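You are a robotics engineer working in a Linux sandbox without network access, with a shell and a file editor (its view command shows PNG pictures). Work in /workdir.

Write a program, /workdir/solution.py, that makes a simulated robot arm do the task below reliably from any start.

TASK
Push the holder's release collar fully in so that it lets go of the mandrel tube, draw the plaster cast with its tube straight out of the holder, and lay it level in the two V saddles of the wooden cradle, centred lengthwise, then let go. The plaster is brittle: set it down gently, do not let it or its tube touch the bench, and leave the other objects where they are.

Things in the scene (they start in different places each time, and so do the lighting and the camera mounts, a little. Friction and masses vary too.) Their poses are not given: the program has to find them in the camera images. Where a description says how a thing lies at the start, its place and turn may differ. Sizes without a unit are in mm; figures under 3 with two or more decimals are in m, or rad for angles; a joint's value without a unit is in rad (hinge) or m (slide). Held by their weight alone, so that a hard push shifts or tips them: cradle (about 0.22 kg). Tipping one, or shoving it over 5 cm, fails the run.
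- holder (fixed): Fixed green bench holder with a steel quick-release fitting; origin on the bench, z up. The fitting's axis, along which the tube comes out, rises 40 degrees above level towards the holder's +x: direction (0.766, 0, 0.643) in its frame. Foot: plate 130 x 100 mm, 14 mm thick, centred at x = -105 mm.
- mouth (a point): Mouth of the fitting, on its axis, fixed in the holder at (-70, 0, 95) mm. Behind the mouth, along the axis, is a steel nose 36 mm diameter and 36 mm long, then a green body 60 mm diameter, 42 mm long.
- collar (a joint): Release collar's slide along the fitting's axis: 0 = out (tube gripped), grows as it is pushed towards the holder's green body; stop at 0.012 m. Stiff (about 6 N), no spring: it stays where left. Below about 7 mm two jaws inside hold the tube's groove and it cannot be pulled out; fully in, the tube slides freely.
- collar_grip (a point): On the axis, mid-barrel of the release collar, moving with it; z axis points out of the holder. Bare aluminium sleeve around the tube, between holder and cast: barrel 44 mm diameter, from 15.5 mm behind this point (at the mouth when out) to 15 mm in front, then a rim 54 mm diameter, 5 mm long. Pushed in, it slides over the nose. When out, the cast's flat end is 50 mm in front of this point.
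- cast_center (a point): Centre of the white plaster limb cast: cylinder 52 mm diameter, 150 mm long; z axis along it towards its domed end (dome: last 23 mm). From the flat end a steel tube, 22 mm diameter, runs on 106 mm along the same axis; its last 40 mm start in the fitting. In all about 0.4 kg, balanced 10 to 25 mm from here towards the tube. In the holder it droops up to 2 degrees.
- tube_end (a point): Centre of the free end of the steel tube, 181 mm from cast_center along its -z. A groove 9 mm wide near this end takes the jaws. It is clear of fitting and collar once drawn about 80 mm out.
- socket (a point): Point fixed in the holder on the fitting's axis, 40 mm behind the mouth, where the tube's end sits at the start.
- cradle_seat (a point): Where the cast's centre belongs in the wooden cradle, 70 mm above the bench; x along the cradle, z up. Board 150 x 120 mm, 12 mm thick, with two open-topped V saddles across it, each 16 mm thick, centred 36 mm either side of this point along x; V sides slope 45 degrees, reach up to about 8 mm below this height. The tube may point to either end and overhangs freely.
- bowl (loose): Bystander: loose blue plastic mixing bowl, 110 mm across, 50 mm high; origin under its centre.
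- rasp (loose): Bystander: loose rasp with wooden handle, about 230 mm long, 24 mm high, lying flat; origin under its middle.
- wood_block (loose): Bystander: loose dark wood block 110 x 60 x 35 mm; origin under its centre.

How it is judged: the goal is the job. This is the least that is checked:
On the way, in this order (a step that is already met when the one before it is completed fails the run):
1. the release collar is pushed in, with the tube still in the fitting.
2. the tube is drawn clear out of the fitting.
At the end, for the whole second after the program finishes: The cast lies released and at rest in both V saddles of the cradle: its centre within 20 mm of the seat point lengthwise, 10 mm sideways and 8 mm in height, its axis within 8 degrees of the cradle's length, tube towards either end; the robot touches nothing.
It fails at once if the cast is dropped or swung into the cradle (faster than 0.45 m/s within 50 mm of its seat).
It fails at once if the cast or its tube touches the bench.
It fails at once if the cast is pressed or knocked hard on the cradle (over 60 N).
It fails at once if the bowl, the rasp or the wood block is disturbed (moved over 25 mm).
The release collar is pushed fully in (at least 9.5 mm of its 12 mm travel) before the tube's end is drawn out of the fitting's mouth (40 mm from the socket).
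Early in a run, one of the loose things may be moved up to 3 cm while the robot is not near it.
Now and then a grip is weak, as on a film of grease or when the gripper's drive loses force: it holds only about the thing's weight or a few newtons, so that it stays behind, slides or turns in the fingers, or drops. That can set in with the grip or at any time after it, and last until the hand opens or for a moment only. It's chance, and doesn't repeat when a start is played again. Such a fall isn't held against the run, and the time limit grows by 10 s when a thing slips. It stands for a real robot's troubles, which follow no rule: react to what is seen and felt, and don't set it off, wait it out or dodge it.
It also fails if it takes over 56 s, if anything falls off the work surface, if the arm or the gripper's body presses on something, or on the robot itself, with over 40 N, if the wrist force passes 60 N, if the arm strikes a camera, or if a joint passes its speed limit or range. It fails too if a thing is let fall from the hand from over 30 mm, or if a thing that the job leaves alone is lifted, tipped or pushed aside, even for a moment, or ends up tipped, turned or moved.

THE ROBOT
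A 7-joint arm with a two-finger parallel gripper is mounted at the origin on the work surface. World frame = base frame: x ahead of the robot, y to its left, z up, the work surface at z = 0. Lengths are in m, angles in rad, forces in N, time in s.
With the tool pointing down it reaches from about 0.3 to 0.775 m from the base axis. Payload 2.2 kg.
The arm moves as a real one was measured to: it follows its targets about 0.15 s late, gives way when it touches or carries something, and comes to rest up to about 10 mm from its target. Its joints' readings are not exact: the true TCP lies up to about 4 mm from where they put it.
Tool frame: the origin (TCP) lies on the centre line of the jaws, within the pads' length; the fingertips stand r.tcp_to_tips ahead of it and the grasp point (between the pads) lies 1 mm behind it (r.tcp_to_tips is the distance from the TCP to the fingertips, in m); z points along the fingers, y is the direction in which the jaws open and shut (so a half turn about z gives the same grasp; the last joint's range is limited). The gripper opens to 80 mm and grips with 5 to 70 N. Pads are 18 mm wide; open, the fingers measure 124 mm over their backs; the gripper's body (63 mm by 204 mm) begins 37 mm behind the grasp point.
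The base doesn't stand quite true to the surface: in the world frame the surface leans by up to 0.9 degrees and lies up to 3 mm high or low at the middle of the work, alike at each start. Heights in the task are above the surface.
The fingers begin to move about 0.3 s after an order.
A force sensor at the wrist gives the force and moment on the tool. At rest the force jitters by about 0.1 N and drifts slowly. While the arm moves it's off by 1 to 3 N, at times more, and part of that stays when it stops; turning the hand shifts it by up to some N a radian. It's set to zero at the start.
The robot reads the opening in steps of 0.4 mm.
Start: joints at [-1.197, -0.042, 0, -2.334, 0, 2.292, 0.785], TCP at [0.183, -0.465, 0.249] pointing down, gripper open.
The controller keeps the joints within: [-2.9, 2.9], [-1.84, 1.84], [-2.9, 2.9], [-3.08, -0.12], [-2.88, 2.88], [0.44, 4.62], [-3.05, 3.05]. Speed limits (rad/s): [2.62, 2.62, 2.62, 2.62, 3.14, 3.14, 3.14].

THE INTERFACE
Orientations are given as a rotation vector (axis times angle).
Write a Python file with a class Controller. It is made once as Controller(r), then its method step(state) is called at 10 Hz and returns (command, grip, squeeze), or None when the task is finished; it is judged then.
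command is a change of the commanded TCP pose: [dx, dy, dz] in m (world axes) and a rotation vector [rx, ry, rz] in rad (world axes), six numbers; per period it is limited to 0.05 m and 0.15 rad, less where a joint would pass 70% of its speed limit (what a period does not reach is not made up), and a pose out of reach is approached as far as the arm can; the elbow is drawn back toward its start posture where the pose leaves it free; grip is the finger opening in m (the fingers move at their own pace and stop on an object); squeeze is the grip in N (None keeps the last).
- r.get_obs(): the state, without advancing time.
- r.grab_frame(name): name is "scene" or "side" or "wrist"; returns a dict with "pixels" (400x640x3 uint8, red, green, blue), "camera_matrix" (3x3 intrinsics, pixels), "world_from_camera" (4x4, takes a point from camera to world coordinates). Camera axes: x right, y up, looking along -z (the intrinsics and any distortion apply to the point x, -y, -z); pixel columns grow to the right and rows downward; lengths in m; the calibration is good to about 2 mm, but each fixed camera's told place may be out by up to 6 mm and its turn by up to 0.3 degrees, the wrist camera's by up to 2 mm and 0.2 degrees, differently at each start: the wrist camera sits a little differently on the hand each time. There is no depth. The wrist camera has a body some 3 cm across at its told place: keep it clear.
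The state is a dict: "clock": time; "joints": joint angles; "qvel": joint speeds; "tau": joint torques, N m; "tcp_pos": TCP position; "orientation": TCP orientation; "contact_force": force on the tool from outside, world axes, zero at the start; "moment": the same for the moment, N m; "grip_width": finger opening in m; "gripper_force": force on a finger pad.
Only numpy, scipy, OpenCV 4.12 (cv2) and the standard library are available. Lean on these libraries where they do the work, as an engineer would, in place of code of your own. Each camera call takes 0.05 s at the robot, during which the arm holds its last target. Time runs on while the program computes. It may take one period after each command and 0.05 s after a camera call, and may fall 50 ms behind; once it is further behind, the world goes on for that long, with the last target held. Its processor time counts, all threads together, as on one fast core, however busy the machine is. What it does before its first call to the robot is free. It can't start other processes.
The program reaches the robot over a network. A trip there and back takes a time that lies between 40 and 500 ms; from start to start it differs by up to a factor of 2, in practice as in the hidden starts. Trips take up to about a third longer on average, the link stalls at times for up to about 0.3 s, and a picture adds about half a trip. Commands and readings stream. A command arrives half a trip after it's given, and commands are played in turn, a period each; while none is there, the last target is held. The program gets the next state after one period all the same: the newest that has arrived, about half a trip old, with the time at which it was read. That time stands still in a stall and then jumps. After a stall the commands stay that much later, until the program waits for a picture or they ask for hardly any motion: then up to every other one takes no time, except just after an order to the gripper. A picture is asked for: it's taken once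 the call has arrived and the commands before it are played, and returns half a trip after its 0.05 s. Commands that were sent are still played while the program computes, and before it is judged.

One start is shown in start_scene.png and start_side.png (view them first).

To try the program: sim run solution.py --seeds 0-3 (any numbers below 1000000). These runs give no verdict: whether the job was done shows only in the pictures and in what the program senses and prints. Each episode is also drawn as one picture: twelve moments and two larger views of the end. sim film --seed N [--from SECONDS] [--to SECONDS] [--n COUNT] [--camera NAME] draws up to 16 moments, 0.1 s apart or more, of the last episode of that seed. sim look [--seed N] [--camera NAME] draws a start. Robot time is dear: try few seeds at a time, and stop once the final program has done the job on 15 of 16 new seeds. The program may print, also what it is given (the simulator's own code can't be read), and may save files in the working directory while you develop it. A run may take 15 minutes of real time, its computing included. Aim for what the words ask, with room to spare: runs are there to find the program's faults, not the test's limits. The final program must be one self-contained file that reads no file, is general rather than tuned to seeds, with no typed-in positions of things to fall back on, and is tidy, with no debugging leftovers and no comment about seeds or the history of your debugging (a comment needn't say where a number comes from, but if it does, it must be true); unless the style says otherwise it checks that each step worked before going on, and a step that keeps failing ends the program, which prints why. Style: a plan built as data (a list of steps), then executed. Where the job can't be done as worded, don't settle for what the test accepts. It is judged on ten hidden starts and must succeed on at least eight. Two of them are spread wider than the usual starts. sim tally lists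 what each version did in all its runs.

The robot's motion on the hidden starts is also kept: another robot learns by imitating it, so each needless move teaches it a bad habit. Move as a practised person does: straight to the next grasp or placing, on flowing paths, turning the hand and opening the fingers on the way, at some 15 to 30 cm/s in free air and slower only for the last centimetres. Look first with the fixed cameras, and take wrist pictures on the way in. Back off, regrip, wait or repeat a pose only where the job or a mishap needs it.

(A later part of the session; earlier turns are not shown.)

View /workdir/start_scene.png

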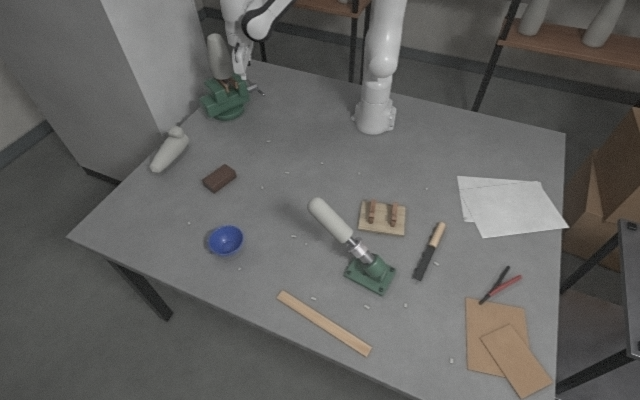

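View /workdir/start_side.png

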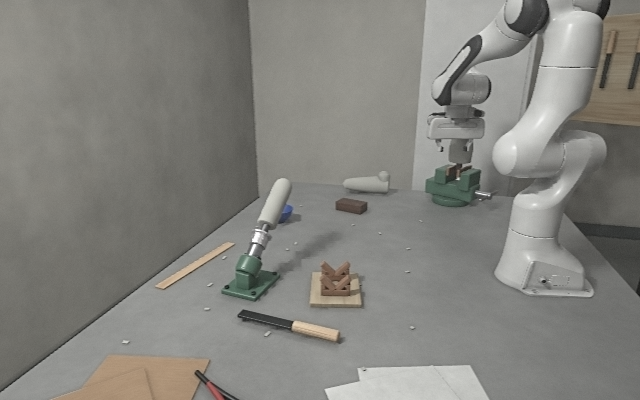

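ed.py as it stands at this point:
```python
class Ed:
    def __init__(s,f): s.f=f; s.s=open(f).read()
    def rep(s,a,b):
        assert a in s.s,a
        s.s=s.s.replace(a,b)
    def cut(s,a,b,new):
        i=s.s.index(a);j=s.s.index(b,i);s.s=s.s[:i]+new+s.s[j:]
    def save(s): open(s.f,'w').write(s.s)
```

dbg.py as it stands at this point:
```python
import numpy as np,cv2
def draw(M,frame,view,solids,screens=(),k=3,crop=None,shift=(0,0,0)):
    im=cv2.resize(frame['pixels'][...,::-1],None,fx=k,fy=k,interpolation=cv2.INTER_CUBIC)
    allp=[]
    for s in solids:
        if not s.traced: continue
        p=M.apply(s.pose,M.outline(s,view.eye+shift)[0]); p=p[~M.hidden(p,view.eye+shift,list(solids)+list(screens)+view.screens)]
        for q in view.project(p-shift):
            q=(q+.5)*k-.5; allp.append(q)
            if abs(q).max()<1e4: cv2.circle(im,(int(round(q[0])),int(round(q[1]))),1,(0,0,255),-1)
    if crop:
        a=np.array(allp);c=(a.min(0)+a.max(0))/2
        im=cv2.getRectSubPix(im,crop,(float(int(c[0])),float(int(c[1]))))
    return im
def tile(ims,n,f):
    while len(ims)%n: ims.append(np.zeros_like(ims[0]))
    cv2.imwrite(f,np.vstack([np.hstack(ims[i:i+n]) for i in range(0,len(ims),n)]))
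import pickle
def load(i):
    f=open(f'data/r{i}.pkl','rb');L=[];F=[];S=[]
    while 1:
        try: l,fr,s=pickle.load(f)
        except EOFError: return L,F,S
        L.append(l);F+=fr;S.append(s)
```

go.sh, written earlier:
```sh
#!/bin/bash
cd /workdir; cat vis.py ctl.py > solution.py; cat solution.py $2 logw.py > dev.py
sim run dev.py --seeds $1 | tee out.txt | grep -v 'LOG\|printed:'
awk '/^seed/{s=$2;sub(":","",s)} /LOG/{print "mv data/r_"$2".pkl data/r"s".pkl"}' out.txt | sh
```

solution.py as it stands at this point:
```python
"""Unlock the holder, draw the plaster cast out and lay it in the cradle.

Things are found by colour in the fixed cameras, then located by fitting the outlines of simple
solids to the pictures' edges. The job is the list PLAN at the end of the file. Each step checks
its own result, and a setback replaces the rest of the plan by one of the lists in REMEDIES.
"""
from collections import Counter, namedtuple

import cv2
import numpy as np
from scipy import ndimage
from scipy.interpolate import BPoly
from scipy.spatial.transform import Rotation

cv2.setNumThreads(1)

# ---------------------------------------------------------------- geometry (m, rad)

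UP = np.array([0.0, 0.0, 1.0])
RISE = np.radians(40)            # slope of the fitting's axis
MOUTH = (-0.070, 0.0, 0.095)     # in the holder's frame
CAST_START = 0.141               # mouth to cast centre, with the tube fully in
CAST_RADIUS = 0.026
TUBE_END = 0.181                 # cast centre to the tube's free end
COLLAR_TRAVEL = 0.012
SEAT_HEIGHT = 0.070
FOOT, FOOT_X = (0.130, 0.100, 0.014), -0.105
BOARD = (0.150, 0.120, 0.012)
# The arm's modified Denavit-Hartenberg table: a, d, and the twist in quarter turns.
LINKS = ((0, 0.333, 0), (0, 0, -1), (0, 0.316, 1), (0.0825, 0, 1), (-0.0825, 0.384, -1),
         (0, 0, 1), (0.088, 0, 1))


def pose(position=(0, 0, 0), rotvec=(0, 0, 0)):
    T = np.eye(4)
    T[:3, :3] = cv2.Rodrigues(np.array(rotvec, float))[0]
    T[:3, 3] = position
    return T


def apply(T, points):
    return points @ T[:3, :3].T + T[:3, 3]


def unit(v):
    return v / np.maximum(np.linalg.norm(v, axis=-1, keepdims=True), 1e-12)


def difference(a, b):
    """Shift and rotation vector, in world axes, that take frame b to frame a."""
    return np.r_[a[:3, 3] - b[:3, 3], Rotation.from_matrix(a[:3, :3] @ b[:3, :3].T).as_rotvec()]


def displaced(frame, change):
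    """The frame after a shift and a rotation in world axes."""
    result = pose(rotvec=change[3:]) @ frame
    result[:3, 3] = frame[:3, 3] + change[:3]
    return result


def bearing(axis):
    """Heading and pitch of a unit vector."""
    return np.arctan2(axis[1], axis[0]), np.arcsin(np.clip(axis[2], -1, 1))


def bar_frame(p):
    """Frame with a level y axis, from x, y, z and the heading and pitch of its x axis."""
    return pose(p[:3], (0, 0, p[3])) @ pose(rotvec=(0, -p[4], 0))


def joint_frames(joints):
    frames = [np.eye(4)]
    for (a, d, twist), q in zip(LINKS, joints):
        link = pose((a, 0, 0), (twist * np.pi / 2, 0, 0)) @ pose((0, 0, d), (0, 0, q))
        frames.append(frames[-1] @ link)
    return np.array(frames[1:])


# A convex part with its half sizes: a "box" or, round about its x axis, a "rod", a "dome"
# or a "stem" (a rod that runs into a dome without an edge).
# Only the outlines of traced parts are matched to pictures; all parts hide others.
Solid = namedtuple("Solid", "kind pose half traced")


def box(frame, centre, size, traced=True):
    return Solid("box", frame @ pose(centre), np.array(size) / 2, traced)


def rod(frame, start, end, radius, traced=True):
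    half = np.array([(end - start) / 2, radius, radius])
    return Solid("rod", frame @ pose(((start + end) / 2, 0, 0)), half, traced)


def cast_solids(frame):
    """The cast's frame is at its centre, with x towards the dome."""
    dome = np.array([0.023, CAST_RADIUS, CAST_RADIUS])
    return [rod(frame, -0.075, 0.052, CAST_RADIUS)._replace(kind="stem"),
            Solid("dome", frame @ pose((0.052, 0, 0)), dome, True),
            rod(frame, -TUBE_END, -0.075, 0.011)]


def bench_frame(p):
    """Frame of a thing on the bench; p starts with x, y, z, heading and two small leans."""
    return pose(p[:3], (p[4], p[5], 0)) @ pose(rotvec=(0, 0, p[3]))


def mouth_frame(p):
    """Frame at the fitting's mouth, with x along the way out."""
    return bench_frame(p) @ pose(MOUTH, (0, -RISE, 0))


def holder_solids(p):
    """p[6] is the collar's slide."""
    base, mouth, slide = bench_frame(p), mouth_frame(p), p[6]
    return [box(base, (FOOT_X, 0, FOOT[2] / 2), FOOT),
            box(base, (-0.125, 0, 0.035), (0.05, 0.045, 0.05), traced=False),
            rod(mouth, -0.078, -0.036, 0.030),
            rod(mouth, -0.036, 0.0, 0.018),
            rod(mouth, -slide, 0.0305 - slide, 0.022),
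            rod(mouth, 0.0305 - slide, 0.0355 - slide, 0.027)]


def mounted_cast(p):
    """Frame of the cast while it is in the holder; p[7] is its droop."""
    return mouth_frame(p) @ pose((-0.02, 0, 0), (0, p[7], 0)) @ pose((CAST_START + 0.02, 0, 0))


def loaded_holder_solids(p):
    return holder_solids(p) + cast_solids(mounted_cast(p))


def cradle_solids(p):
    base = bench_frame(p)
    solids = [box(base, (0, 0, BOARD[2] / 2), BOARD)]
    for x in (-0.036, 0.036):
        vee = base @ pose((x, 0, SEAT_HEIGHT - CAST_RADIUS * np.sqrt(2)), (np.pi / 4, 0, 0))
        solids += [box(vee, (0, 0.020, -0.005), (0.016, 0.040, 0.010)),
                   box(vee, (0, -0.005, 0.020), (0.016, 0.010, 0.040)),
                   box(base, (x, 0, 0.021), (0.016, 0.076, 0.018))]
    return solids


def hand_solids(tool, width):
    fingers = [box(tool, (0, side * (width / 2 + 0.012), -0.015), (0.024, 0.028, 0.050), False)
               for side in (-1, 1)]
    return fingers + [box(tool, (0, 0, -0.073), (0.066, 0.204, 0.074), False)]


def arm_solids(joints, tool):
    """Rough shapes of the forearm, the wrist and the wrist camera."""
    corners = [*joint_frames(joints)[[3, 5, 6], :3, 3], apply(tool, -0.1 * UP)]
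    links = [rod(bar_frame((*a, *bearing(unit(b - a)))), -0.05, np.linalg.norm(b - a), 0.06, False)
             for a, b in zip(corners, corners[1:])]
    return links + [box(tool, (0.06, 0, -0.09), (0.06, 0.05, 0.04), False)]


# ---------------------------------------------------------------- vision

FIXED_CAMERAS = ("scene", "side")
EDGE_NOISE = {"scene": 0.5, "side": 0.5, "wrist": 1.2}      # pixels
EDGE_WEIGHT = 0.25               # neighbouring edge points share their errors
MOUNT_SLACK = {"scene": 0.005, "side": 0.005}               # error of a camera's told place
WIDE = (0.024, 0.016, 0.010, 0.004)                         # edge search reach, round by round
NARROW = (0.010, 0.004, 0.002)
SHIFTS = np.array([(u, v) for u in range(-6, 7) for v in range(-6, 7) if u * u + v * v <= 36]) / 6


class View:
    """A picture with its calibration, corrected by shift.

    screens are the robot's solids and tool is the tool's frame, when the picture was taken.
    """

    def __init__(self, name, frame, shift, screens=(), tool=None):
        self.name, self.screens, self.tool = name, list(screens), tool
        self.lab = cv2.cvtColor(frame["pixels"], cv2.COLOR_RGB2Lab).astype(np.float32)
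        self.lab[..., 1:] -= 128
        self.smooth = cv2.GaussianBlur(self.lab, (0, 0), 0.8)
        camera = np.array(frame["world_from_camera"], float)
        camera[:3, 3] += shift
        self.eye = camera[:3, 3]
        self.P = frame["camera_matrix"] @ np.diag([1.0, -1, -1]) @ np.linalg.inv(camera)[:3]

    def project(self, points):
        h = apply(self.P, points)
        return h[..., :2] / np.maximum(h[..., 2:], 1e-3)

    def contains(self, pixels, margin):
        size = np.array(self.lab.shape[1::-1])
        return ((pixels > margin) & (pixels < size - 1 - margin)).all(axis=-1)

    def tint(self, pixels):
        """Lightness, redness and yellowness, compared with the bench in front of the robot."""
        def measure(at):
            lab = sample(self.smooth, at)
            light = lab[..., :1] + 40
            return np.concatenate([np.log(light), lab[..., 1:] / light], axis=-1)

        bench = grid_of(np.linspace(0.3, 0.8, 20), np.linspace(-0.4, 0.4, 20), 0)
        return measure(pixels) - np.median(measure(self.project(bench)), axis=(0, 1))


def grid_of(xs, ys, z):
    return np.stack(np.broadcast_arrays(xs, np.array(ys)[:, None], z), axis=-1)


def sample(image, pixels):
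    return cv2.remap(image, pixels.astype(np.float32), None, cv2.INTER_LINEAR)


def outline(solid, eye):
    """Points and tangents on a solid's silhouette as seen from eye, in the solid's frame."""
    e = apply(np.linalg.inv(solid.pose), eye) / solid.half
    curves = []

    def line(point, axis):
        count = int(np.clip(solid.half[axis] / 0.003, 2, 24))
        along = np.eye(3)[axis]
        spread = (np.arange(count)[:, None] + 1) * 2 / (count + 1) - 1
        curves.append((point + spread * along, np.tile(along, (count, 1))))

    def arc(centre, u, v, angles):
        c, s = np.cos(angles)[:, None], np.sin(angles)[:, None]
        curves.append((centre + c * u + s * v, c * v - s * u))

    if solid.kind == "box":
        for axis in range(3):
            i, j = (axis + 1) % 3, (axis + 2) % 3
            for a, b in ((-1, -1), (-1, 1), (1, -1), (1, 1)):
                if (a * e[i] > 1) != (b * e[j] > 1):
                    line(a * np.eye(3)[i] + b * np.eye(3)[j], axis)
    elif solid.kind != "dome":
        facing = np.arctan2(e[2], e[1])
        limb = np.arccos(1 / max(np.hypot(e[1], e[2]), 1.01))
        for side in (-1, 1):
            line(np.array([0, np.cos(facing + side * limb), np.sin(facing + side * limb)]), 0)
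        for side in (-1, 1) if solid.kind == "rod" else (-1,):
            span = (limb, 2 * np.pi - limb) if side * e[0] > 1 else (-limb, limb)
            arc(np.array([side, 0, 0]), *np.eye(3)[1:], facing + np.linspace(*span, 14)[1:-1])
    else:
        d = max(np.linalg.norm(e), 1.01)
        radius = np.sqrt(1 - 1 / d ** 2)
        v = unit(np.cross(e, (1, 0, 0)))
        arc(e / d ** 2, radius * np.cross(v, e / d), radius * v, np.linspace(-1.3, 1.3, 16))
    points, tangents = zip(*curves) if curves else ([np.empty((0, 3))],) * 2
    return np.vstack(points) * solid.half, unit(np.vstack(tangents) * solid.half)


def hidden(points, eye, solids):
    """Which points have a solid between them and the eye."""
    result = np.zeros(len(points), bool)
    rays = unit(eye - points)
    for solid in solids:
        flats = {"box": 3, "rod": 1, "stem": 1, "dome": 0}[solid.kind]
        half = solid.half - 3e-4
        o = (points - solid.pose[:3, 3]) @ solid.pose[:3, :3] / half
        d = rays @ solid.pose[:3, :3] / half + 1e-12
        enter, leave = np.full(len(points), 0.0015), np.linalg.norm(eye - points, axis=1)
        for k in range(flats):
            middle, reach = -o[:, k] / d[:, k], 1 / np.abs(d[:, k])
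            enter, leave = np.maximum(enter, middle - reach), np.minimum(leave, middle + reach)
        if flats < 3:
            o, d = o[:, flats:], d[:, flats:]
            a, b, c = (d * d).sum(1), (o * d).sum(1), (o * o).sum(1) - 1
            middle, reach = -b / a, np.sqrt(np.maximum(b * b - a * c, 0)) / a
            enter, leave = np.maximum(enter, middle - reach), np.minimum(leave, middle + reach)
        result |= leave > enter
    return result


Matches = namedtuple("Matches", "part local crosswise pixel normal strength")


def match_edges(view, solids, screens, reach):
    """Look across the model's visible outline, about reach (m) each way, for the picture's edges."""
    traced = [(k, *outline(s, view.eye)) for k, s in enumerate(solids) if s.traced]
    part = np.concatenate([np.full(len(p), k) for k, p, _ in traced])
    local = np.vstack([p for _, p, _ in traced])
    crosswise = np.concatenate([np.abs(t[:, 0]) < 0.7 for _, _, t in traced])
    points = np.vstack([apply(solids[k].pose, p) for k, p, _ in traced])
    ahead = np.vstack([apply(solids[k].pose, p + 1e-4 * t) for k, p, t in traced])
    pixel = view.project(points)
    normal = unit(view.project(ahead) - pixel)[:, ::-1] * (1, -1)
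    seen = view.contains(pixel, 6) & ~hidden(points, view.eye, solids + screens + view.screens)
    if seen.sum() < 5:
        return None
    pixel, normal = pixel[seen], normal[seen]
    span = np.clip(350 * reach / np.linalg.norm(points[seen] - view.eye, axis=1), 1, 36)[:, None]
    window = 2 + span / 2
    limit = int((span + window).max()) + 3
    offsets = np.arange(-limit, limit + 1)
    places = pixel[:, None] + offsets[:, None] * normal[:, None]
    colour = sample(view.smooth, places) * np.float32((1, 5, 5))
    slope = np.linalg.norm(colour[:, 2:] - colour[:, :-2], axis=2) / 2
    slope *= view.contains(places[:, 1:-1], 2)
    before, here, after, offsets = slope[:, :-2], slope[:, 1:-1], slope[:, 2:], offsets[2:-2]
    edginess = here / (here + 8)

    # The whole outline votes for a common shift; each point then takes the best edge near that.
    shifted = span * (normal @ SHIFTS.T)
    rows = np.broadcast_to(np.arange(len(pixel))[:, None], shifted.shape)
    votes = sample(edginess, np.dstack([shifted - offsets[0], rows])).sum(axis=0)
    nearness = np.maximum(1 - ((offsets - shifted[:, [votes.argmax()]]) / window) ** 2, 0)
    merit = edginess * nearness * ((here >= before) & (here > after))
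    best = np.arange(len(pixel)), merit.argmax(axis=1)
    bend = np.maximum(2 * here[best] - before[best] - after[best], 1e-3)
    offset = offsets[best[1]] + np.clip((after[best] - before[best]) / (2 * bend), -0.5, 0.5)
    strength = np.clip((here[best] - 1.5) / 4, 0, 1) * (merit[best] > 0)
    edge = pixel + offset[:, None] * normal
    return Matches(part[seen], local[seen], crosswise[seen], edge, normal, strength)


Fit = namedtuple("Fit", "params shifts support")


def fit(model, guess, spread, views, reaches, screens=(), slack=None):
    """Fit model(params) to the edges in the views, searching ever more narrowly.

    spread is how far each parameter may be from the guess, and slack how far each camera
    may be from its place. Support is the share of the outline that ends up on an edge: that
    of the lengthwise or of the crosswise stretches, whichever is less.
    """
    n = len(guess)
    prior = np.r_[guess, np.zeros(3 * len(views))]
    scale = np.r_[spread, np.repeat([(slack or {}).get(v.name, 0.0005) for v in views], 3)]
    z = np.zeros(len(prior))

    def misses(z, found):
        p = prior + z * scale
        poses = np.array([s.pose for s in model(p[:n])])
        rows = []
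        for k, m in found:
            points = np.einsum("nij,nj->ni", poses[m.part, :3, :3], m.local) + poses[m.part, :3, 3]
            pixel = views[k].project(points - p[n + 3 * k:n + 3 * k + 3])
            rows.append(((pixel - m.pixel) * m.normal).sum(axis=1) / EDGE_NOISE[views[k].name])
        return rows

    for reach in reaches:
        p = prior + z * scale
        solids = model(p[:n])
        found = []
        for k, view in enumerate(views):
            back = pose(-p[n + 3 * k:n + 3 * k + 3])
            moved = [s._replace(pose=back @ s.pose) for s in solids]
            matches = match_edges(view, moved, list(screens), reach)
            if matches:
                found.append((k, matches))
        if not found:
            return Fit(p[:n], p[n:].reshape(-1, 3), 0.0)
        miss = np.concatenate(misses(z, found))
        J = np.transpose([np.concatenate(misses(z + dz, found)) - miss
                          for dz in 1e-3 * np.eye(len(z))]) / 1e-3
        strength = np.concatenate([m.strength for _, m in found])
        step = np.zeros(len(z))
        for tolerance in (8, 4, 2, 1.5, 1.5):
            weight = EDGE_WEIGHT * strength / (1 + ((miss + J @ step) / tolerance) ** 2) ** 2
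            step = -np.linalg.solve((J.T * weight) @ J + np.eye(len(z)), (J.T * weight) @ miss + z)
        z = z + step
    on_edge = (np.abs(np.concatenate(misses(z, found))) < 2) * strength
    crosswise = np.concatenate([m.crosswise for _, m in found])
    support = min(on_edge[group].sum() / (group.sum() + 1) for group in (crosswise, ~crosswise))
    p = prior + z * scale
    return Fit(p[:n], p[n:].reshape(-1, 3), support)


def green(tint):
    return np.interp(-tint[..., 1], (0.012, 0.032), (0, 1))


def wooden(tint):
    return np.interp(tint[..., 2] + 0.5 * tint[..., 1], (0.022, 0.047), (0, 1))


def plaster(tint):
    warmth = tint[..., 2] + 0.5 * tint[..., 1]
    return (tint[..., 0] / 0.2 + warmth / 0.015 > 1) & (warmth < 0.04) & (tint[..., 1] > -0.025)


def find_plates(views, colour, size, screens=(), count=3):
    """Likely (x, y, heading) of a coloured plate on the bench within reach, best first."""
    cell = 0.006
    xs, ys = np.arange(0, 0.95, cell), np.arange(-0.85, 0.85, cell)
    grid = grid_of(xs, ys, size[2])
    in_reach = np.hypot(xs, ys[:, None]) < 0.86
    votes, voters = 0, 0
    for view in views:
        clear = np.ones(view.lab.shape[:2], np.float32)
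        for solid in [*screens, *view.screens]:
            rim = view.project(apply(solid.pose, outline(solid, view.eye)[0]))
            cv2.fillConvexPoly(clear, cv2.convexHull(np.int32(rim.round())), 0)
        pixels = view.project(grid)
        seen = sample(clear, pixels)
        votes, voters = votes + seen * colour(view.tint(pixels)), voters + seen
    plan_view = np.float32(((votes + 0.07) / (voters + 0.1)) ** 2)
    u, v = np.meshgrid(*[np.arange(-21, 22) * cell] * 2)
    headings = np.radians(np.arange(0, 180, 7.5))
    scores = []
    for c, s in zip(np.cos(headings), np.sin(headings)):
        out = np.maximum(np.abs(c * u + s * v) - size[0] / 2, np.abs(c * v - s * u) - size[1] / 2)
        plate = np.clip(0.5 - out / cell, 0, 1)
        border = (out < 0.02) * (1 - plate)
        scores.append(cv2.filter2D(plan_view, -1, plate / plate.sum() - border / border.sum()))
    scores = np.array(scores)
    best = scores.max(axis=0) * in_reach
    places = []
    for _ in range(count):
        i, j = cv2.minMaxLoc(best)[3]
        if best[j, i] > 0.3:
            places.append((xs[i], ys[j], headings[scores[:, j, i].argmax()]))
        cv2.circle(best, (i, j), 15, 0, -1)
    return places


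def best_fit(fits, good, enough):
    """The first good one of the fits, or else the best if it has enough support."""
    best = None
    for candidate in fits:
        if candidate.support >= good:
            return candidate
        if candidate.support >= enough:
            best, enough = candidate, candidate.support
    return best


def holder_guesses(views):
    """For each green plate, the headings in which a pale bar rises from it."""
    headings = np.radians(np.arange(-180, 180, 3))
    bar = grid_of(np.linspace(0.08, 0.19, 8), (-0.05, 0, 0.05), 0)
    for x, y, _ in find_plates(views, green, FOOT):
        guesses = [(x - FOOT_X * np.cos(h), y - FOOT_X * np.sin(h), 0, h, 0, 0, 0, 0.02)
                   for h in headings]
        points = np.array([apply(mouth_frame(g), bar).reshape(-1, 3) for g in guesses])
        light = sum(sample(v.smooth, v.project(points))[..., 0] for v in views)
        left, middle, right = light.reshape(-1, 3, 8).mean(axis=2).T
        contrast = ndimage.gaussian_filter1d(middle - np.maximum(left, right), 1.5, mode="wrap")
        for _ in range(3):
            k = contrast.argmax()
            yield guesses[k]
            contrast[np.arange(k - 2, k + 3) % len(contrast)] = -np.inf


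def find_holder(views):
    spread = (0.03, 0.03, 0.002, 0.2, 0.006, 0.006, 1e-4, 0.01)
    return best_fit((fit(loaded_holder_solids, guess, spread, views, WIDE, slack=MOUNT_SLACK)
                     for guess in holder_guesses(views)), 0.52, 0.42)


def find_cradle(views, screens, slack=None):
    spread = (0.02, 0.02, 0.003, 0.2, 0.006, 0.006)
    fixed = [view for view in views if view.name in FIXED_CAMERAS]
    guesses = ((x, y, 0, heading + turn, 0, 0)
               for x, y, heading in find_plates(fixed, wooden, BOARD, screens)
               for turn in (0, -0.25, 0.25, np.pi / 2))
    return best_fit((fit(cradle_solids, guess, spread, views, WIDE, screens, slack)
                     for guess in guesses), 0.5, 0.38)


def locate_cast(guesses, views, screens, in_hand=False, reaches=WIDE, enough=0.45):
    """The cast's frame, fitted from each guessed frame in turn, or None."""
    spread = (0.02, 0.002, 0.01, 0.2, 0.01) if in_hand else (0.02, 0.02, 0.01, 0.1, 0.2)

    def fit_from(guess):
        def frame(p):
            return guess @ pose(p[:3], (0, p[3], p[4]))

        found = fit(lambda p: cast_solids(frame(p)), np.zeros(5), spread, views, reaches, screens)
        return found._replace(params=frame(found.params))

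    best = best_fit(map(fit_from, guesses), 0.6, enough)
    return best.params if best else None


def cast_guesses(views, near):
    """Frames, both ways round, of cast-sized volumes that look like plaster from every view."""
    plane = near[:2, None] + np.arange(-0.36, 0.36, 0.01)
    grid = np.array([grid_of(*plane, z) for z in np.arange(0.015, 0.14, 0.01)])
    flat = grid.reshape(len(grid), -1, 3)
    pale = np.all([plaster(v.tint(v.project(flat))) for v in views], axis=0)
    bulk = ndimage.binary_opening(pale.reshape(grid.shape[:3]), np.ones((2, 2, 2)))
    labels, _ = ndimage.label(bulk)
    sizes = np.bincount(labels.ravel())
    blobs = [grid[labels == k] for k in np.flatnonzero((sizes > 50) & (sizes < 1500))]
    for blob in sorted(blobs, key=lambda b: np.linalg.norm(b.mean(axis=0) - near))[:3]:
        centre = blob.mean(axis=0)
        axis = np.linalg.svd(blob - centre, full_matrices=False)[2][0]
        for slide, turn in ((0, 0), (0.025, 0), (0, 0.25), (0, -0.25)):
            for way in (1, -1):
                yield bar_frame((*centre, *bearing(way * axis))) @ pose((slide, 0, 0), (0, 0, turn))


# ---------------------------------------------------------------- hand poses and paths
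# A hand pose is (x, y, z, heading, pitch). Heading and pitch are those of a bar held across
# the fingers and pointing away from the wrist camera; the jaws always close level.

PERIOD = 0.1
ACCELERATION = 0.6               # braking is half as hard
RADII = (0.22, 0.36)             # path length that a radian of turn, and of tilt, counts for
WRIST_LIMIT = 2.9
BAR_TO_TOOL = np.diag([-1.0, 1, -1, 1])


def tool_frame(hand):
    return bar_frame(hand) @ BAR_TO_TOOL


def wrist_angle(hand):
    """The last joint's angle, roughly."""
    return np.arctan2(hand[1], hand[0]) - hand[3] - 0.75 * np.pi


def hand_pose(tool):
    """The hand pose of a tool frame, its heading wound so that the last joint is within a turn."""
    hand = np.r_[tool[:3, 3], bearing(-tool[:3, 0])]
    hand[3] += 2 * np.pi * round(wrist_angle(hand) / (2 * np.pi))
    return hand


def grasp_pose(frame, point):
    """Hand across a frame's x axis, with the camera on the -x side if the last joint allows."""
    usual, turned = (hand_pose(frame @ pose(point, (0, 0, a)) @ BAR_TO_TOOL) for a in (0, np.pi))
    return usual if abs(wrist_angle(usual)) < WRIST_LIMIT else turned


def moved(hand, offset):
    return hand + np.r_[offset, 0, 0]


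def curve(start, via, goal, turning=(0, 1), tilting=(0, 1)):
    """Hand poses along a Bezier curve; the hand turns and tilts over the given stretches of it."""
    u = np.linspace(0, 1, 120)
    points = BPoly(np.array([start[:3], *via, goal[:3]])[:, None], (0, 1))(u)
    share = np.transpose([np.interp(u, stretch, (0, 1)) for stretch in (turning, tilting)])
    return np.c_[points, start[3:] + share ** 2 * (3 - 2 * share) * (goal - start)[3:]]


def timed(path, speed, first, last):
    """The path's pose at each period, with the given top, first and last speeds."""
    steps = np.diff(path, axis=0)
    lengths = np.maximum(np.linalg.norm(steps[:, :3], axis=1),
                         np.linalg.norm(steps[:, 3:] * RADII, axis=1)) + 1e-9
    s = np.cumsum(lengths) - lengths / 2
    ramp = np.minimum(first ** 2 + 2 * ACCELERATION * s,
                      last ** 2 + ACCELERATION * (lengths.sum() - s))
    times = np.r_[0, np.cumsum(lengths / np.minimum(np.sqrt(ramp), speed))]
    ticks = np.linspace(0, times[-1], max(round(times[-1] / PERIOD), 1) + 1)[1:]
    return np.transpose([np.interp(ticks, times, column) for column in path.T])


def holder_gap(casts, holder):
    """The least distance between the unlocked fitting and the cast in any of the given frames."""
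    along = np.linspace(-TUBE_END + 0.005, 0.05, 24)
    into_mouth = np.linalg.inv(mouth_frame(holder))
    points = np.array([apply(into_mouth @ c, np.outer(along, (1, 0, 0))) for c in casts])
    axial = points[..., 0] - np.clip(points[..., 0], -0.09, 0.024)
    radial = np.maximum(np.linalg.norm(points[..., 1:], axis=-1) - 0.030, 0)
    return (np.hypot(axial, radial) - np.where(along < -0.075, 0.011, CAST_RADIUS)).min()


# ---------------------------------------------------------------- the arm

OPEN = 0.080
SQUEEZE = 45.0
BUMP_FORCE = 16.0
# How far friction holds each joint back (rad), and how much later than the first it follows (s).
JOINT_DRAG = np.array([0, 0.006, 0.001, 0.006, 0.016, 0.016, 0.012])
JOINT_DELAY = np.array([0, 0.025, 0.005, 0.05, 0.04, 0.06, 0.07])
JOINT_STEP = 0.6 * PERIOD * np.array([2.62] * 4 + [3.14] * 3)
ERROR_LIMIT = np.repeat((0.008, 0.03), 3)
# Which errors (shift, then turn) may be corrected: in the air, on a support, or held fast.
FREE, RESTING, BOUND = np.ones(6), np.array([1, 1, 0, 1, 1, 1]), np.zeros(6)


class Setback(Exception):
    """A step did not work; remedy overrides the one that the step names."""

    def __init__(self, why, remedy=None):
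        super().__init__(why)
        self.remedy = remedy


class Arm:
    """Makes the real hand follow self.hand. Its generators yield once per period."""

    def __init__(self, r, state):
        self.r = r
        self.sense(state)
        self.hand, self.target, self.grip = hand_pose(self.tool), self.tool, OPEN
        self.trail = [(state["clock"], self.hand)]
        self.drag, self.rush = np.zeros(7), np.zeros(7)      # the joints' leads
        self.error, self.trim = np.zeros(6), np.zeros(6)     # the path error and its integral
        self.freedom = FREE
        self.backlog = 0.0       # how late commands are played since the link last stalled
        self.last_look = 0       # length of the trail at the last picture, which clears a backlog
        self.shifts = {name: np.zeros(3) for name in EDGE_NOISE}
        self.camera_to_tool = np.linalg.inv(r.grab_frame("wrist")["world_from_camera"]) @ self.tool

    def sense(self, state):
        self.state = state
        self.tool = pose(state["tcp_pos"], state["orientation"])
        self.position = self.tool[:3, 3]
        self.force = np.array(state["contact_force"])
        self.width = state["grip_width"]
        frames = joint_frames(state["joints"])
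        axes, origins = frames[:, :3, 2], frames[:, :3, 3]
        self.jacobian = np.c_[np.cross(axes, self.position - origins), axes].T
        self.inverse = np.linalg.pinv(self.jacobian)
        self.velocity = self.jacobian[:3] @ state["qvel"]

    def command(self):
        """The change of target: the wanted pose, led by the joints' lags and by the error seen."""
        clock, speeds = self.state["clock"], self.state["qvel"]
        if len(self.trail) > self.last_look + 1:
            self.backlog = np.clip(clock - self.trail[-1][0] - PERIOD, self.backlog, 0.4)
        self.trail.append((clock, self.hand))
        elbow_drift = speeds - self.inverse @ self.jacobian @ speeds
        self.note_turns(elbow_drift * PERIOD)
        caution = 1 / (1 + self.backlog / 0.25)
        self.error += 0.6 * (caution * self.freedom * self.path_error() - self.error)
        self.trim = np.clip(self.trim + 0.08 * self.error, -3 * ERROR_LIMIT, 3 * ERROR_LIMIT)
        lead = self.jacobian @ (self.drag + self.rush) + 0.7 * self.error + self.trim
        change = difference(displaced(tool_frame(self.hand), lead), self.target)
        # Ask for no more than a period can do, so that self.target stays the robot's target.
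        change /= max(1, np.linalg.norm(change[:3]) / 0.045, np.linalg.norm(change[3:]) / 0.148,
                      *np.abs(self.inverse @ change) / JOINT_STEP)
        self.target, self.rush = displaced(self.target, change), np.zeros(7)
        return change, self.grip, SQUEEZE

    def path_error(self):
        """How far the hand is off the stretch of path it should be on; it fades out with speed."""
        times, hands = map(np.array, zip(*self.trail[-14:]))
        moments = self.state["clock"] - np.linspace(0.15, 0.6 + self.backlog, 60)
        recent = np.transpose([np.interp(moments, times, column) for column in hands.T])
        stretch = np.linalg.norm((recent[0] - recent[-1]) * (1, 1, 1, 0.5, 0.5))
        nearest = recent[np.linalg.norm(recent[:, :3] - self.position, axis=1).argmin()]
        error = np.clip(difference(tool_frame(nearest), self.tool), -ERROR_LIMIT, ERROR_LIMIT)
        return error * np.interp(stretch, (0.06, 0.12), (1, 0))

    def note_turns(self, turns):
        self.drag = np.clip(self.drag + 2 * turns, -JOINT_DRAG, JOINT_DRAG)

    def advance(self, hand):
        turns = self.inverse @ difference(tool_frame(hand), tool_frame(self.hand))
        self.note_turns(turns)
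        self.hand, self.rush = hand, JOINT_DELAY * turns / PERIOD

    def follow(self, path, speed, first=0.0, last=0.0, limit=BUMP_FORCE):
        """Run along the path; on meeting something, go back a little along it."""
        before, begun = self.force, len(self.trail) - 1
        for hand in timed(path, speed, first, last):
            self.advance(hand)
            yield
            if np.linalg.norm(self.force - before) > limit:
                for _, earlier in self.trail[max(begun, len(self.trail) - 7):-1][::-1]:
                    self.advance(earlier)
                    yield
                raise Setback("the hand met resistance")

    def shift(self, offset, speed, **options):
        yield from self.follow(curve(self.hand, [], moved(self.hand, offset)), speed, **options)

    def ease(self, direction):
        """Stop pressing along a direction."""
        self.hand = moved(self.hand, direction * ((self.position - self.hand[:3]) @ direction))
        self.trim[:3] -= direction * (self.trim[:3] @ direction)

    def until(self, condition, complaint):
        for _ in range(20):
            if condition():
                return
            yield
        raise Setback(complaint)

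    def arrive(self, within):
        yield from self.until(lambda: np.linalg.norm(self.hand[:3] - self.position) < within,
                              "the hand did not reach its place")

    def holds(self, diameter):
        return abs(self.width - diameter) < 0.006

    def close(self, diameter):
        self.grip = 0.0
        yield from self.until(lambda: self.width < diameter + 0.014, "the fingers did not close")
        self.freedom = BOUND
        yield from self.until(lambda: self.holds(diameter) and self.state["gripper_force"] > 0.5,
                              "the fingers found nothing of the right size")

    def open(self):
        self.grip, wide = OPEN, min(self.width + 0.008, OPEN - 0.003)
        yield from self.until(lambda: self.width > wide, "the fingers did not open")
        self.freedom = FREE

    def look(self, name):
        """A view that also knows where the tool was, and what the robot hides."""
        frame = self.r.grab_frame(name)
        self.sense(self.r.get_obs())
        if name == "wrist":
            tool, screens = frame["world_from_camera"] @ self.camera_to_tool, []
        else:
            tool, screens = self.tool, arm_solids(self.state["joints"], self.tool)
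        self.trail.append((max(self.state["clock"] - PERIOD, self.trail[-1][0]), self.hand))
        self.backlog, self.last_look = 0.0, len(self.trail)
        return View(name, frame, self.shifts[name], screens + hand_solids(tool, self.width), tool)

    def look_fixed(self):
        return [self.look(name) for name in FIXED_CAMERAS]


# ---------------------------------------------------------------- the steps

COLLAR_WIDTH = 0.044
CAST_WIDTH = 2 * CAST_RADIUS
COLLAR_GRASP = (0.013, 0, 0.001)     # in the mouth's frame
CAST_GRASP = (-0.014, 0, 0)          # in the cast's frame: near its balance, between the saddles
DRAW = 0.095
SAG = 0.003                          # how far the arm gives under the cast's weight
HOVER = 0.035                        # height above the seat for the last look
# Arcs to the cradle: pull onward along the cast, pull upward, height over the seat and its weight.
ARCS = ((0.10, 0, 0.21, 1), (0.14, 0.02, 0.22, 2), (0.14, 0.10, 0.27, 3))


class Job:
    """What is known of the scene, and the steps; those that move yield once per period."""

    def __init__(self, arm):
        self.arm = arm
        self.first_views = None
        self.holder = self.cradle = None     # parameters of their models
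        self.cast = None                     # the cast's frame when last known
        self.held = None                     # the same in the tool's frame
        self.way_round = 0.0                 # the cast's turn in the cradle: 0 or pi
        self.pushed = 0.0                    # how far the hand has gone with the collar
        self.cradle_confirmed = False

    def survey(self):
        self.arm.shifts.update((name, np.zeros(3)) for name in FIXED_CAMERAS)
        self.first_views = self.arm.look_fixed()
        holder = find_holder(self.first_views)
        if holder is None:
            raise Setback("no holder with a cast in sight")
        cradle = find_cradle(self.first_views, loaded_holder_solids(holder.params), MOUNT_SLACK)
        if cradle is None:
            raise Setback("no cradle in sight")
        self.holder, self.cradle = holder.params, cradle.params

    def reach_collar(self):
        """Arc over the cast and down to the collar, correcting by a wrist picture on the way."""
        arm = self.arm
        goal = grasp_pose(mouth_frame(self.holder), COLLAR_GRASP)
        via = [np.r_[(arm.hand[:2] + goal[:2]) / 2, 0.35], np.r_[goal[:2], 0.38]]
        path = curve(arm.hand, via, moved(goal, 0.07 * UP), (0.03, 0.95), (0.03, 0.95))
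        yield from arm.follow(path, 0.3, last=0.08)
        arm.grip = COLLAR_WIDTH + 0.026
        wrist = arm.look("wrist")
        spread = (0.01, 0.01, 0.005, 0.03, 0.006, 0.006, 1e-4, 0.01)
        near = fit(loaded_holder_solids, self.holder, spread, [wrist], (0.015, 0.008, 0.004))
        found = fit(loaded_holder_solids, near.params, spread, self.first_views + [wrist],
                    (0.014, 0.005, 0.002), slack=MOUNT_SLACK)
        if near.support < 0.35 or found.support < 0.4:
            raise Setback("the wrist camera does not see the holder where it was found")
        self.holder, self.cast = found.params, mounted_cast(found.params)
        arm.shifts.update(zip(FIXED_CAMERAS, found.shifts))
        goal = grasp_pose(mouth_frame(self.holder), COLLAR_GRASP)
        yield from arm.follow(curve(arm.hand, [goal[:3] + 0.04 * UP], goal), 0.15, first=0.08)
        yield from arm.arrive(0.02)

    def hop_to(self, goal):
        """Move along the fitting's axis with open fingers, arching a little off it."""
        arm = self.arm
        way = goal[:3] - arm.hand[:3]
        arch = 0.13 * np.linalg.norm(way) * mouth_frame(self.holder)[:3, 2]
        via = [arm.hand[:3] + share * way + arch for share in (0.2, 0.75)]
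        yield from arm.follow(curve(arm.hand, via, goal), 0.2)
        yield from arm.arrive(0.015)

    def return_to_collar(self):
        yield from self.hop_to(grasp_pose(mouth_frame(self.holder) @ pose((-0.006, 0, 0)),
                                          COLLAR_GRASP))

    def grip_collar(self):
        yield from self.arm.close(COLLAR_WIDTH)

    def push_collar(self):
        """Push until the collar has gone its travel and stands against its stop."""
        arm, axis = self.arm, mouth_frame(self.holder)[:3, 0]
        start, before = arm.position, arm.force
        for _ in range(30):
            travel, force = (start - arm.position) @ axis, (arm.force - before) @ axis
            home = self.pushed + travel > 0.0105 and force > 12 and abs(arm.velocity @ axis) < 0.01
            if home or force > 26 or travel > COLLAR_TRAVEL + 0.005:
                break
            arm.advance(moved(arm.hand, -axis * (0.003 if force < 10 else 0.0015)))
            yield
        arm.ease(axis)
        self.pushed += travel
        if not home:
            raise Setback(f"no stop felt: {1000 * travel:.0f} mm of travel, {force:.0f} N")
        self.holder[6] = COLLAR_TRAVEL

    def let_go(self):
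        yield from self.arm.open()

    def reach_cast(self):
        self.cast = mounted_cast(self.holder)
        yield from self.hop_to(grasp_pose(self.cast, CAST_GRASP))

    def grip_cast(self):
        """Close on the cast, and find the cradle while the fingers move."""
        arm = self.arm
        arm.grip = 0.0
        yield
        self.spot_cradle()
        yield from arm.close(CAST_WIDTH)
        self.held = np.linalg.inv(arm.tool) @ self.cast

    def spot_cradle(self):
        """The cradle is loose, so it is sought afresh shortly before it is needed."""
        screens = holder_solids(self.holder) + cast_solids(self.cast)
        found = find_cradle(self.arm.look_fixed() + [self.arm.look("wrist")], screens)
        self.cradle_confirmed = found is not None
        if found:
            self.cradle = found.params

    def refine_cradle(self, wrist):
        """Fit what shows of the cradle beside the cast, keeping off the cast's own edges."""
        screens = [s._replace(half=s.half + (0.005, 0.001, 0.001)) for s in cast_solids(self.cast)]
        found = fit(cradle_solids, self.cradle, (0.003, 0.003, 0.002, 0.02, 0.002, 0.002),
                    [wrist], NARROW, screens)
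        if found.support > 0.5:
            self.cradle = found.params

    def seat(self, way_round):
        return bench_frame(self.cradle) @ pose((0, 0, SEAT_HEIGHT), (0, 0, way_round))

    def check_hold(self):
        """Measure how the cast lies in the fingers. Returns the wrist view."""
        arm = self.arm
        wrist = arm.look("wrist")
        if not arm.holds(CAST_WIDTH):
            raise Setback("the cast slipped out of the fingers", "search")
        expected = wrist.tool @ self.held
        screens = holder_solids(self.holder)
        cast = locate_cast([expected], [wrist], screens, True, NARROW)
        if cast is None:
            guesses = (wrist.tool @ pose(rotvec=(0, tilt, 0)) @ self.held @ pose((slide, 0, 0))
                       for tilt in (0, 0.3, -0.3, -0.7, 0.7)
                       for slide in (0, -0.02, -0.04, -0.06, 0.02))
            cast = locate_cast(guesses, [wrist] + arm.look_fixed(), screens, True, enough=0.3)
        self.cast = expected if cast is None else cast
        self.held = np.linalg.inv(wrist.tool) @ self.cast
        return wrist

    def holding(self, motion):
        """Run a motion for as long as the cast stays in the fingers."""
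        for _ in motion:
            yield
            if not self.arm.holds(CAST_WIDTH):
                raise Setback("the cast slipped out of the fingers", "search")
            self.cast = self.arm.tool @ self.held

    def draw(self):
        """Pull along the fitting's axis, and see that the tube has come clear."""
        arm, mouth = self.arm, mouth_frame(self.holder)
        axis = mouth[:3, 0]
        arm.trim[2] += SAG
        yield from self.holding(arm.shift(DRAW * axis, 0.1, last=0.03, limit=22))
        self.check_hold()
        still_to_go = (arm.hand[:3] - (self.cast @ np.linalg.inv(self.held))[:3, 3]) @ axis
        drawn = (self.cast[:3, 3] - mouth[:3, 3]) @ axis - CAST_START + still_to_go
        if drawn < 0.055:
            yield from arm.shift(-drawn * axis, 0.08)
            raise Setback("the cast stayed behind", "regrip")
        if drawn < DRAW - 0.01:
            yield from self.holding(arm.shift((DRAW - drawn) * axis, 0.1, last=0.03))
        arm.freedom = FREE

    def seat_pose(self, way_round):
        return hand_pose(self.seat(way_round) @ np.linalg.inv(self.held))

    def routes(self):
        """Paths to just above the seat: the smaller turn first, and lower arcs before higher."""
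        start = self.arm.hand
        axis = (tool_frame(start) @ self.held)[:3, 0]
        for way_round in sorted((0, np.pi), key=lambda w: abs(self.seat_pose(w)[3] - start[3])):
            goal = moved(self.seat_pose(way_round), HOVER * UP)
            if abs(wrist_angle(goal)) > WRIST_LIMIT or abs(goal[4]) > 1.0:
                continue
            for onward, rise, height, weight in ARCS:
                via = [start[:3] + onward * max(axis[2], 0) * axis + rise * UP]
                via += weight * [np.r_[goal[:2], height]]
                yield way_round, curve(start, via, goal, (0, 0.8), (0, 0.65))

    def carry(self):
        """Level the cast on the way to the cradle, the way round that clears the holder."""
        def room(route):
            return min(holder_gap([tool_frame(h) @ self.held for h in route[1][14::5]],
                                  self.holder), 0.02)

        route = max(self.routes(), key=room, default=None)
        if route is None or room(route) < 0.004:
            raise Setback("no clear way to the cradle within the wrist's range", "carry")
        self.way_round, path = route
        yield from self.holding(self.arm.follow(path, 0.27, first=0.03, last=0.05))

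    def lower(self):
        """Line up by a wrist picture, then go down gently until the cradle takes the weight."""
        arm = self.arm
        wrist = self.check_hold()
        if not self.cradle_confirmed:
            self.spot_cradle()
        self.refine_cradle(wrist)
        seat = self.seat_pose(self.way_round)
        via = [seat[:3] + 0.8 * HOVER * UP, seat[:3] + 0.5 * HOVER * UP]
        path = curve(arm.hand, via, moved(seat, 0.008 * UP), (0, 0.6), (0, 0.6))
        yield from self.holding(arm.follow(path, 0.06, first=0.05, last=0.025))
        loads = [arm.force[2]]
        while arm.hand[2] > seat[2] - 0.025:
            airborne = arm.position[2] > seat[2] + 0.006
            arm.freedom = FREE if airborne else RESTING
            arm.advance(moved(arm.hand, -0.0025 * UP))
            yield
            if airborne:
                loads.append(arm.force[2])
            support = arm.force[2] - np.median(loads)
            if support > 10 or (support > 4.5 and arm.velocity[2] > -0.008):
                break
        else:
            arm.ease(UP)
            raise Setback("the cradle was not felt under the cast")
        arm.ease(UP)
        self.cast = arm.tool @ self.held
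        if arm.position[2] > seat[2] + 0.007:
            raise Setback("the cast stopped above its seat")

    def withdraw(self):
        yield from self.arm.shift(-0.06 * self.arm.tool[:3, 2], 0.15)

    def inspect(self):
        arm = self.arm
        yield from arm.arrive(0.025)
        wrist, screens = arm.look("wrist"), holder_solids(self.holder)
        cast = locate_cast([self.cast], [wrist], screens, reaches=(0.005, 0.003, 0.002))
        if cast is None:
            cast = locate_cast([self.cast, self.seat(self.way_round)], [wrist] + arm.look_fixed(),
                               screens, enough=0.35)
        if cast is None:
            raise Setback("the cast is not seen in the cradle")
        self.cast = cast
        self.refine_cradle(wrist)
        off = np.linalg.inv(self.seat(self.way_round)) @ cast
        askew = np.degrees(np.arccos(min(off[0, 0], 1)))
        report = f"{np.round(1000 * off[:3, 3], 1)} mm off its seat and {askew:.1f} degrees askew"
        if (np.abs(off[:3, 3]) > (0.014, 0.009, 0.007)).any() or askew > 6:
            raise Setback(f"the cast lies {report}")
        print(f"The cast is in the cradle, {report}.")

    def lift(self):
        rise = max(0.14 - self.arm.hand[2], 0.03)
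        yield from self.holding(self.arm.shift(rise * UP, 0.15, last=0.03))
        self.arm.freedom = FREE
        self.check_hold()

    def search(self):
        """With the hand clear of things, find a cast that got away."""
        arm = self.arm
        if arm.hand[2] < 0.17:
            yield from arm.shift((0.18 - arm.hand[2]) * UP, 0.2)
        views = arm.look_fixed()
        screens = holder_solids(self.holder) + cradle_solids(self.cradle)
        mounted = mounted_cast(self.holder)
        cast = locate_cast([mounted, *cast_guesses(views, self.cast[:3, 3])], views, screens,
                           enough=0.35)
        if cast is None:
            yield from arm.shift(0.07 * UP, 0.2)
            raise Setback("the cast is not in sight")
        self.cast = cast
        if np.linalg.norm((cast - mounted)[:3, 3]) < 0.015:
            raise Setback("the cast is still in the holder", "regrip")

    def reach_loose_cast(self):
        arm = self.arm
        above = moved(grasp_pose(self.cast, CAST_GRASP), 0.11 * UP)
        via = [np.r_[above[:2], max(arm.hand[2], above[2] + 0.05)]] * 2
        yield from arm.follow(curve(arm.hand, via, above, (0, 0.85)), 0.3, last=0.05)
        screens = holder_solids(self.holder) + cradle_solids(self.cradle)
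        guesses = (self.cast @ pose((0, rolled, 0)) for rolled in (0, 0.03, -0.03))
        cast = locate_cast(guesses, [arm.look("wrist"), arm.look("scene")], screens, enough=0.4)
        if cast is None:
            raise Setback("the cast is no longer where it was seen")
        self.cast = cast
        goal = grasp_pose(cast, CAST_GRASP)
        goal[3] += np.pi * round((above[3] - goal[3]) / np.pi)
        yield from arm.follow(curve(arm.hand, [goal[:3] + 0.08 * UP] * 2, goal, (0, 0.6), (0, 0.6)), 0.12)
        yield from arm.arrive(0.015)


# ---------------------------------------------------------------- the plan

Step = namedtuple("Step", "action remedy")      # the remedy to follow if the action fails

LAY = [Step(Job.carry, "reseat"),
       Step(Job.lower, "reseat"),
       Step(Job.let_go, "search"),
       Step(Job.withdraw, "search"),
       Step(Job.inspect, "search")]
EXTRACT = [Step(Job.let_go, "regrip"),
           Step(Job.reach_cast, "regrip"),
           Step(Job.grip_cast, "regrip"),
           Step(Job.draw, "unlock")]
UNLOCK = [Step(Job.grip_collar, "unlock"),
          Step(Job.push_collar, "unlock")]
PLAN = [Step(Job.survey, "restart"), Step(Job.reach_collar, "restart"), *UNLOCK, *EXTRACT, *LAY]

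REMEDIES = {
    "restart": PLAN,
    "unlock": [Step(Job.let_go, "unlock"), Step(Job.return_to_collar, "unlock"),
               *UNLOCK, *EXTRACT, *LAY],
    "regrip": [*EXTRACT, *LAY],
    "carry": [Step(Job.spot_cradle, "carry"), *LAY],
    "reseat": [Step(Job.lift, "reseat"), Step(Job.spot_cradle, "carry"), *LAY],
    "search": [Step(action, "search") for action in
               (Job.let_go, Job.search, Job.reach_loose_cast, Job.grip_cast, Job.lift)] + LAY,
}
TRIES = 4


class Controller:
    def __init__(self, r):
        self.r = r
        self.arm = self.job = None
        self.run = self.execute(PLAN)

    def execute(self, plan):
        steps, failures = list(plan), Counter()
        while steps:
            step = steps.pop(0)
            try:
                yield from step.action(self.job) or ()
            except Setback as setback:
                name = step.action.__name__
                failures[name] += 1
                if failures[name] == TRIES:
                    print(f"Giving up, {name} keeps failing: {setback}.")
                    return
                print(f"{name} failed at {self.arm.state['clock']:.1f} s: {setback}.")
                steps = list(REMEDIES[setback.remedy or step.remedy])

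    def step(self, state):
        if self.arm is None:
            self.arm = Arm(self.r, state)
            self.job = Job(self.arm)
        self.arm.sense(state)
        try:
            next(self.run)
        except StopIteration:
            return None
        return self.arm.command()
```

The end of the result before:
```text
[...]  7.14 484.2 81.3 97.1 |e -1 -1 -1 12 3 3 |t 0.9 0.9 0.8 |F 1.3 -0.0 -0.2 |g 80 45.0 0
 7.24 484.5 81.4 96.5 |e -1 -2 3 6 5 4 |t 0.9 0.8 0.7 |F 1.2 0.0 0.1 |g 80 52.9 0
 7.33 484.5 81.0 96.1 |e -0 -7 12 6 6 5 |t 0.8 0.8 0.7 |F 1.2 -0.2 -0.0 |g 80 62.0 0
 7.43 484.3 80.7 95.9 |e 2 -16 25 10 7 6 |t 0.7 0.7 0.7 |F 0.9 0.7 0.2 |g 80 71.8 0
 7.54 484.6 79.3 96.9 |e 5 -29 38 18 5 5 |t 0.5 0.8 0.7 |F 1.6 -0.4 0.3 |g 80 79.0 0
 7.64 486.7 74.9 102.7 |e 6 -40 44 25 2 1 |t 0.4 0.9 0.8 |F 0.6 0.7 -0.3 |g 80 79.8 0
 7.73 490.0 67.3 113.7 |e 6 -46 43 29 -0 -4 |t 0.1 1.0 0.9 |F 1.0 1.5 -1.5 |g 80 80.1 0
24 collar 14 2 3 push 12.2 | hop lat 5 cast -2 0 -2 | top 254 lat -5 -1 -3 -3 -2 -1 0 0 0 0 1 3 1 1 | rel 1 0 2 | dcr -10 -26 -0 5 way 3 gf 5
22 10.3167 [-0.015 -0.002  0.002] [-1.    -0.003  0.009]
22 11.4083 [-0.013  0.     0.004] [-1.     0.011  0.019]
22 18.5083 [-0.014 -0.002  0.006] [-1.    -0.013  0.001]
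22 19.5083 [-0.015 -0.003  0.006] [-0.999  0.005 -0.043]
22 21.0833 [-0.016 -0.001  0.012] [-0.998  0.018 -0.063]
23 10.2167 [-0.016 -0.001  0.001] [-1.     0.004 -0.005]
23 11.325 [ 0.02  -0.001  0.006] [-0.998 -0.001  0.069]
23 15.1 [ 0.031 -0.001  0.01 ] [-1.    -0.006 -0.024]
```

```bash
cd /workdir; python3 - <<'E'
from ed import Ed
e=Ed('ctl.py')
e.rep("CAST_GRASP = (-0.014, 0, 0)          #","CAST_GRASP = (-0.014, 0, -0.002)     #")
e.rep('''    def grip_collar(self):
''','''    def grip_collar(self):
        self.idle_force = self.arm.force
''')
e.rep("        start, before = arm.position, arm.force\n","        start = arm.position\n")
e.rep("(arm.force - before) @ axis","(arm.force - self.idle_force) @ axis")
e.rep("        self.cradle_confirmed = False\n","        self.idle_force = None               # the force reading before the collar is touched\n        self.cradle_confirmed = False\n")
e.rep('''        self.cast = mounted_cast(self.holder)
        yield from self.hop_to''','''        self.cast = mounted_cast(self.holder) @ pose((max(self.drawn(), 0), 0, 0))
        yield from self.hop_to''')
e.rep('''    def reach_cast(self):''','''    def drawn(self):
        """How far out of the fitting the cast was when last known."""
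        return (np.linalg.inv(mouth_frame(self.holder)) @ self.cast)[0, 3] - CAST_START

    def reach_cast(self):''')
e.cut("        expected = wrist.tool @ self.held","    def holding",'''        screens = holder_solids(self.holder)
        cast = locate_cast([wrist.tool @ self.held], [wrist], screens, in_hand=True, reaches=NARROW)
        if cast is None:
            fixed, wrist = arm.look_fixed(), arm.look("wrist")
            guesses = (wrist.tool @ pose(rotvec=(0, tilt, 0)) @ self.held @ pose((slide, 0, 0))
                       for tilt in (0, -0.3, 0.3, -0.7)
                       for slide in (0, -0.025, -0.05, -0.075, 0.025))
            cast = locate_cast(guesses, fixed + [wrist], screens, in_hand=True, enough=0.3)
        if cast is not None:
            self.held = np.linalg.inv(wrist.tool) @ cast
        self.cast = wrist.tool @ self.held
        return wrist

''')
e.cut("    def draw(self):","    def seat_pose",'''    def draw(self):
        """Pull along the fitting's axis, and see that the tube has come clear."""
        arm, axis = self.arm, mouth_frame(self.holder)[:3, 0]
        arm.trim[2] += SAG
        weak = 0
        for _ in self.holding(arm.shift((DRAW - self.drawn()) * axis, 0.1, last=0.03, limit=22)):
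            weak = weak + 1 if arm.state["gripper_force"] < SQUEEZE / 3 else 0
            if weak > 1 and self.drawn() < 0.015:
                break
        self.check_hold()
        self.cast = tool_frame(arm.hand) @ self.held
        drawn = self.drawn()
        if drawn < STILL_GUIDED:
            arm.trim[2] -= SAG
            yield from arm.shift(-max(drawn, 0) * axis, 0.08)
            self.cast = tool_frame(arm.hand) @ self.held
            raise Setback("the grip on the cast is weak", "regrip")
        if drawn < DRAW - 0.01:
            yield from self.draw_further(axis)
        arm.freedom = FREE

''')
e.rep('''        if drawn < DRAW - 0.01:
            yield from self.draw_further(axis)
''','''        if drawn < DRAW - 0.012:
            arm.trim[2] -= SAG
            raise Setback("the cast slid in the fingers and is not clear yet", "draw on")
''')
e.rep('''    "carry": [Step''','''    "draw on": [Step(Job.draw, "draw on"), *LAY],
    "carry": [Step''')
e.rep("HOVER = 0.035  ","STILL_GUIDED = 0.055                 # drawn less than this, the tube can be slid back in\nHOVER = 0.035  ")
e.rep("while arm.hand[2] > seat[2] - 0.025:","while arm.position[2] > seat[2] - 0.018 and arm.hand[2] > seat[2] - 0.04:")
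e.rep('''        if np.linalg.norm((cast - mounted)[:3, 3]) < 0.015:
''','''        off = np.linalg.inv(mounted) @ cast
        if np.hypot(*off[1:3, 3]) < 0.015 and off[0, 0] > 0.98:
''')
e.rep("np.r_[goal[:2], height]]","np.r_[goal[:2], min(height, start[2] + rise + 0.03)]]")
e.save()
e=Ed('vis.py');e.rep("guesses), 0.6, enough)","guesses), 0.58, enough)");e.save()
E
cat vis.py ctl.py > solution.py
cat > hg.py <<'E'
import dbg,sys
from solution import *
for i in sys.argv[1:]:
    L,F,S=dbg.load(i);s=S[-1];j=Job(None);j.cradle=s['cradle'];j.held=s['held']
    T=np.linalg.inv(mouth_frame(s['holder']))@tool_frame(j.seat_pose(s['way']))
    p=apply(T,np.vstack([grid_of(np.linspace(-.0315,.0315,5),np.linspace(-.102,.102,15),z).reshape(-1,3) for z in(-.038,-.05,-.06)]))
    g=np.hypot(p[:,0]-p[:,0].clip(-.09,.024),np.maximum(np.hypot(p[:,1],p[:,2])-.027,0)).min()
    r=apply(np.linalg.inv(bench_frame(s['holder'])),s['cradle'][:3])
    print(i,'gap %.0f'%(g*1e3),(r[:2]*1e3).round(),'foot %.0f'%(1e3*np.hypot(r[0]+.105,r[1])),np.degrees([s['holder'][3],s['cradle'][3]]).round(),'r %.2f'%np.hypot(*s['cradle'][:2]))
E
python3 hg.py {0..11} {20..24}; sed -i 's/s._k>=6/s._k>=1/' f5.py; ./go.sh 25 f5.py; ./go.sh 26 f4.py
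```

```text
0 gap 43 [ -82. -167.] foot 169 [-102.   97.] r 0.49
1 gap 47 [  5. 174.] foot 206 [-95.  87.] r 0.73
2 gap 121 [106. -27.] foot 213 [-84.  77.] r 0.56
3 gap 69 [-14. 201.] foot 221 [-110.   80.] r 0.69
4 gap 112 [ 108. -117.] foot 243 [-94.  81.] r 0.48
5 gap 67 [-230.  117.] foot 172 [-111.   76.] r 0.69
6 gap 36 [-186. -128.] foot 152 [-77.  85.] r 0.48
7 gap 59 [-119.  189.] foot 190 [-110.  100.] r 0.69
8 gap 16 [  16. -130.] foot 178 [-96.  86.] r 0.44
9 gap 250 [247. 106.] foot 367 [-87. 103.] r 0.59
10 gap 124 [ 140. -133.] foot 279 [-87. 100.] r 0.49
11 gap 32 [  33. -134.] foot 193 [-128.   79.] r 0.49
20 gap 154 [149. 175.] foot 308 [-74. 105.] r 0.71
21 gap 1 [  28. -105.] foot 170 [-123.   79.] r 0.52
22 gap 216 [174. 233.] foot 363 [-87. 103.] r 0.72
23 gap 111 [-128. -251.] foot 252 [-108.   84.] r 0.44
24 gap 100 [ 48. 204.] foot 255 [-78.  78.] r 0.71
unused {None}
seed 25: ran (16.33 s, 0.52 s of it while the program computed)
  peaks : {'wrist_N': 14.37, 'joint_speed': 0.4}
    The cast is in the cradle, [-0.1  0.6  1.8] mm off its seat and 1.0 degrees askew.
    H2:0.64 C2:0.72 H1:0.74 H3:0.66 C3:0.68 P1:0.90 P1:0.86 C1:0.75 P1:0.86 C1:0.80
1 run
unused {None}
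seed 26: ran (16.41 s, 0.52 s of it while the program computed)
  peaks : {'wrist_N': 14.47, 'joint_speed': 0.32}
    The cast is in the cradle, [-1.6 -0.1  1.6] mm off its seat and 0.1 degrees askew.
    H2:0.65 C2:0.67 H1:0.67 H3:0.66 C3:0.61 P1:0.79 P1:0.86 C1:0.89 P1:0.95 C1:0.72
1 run
```

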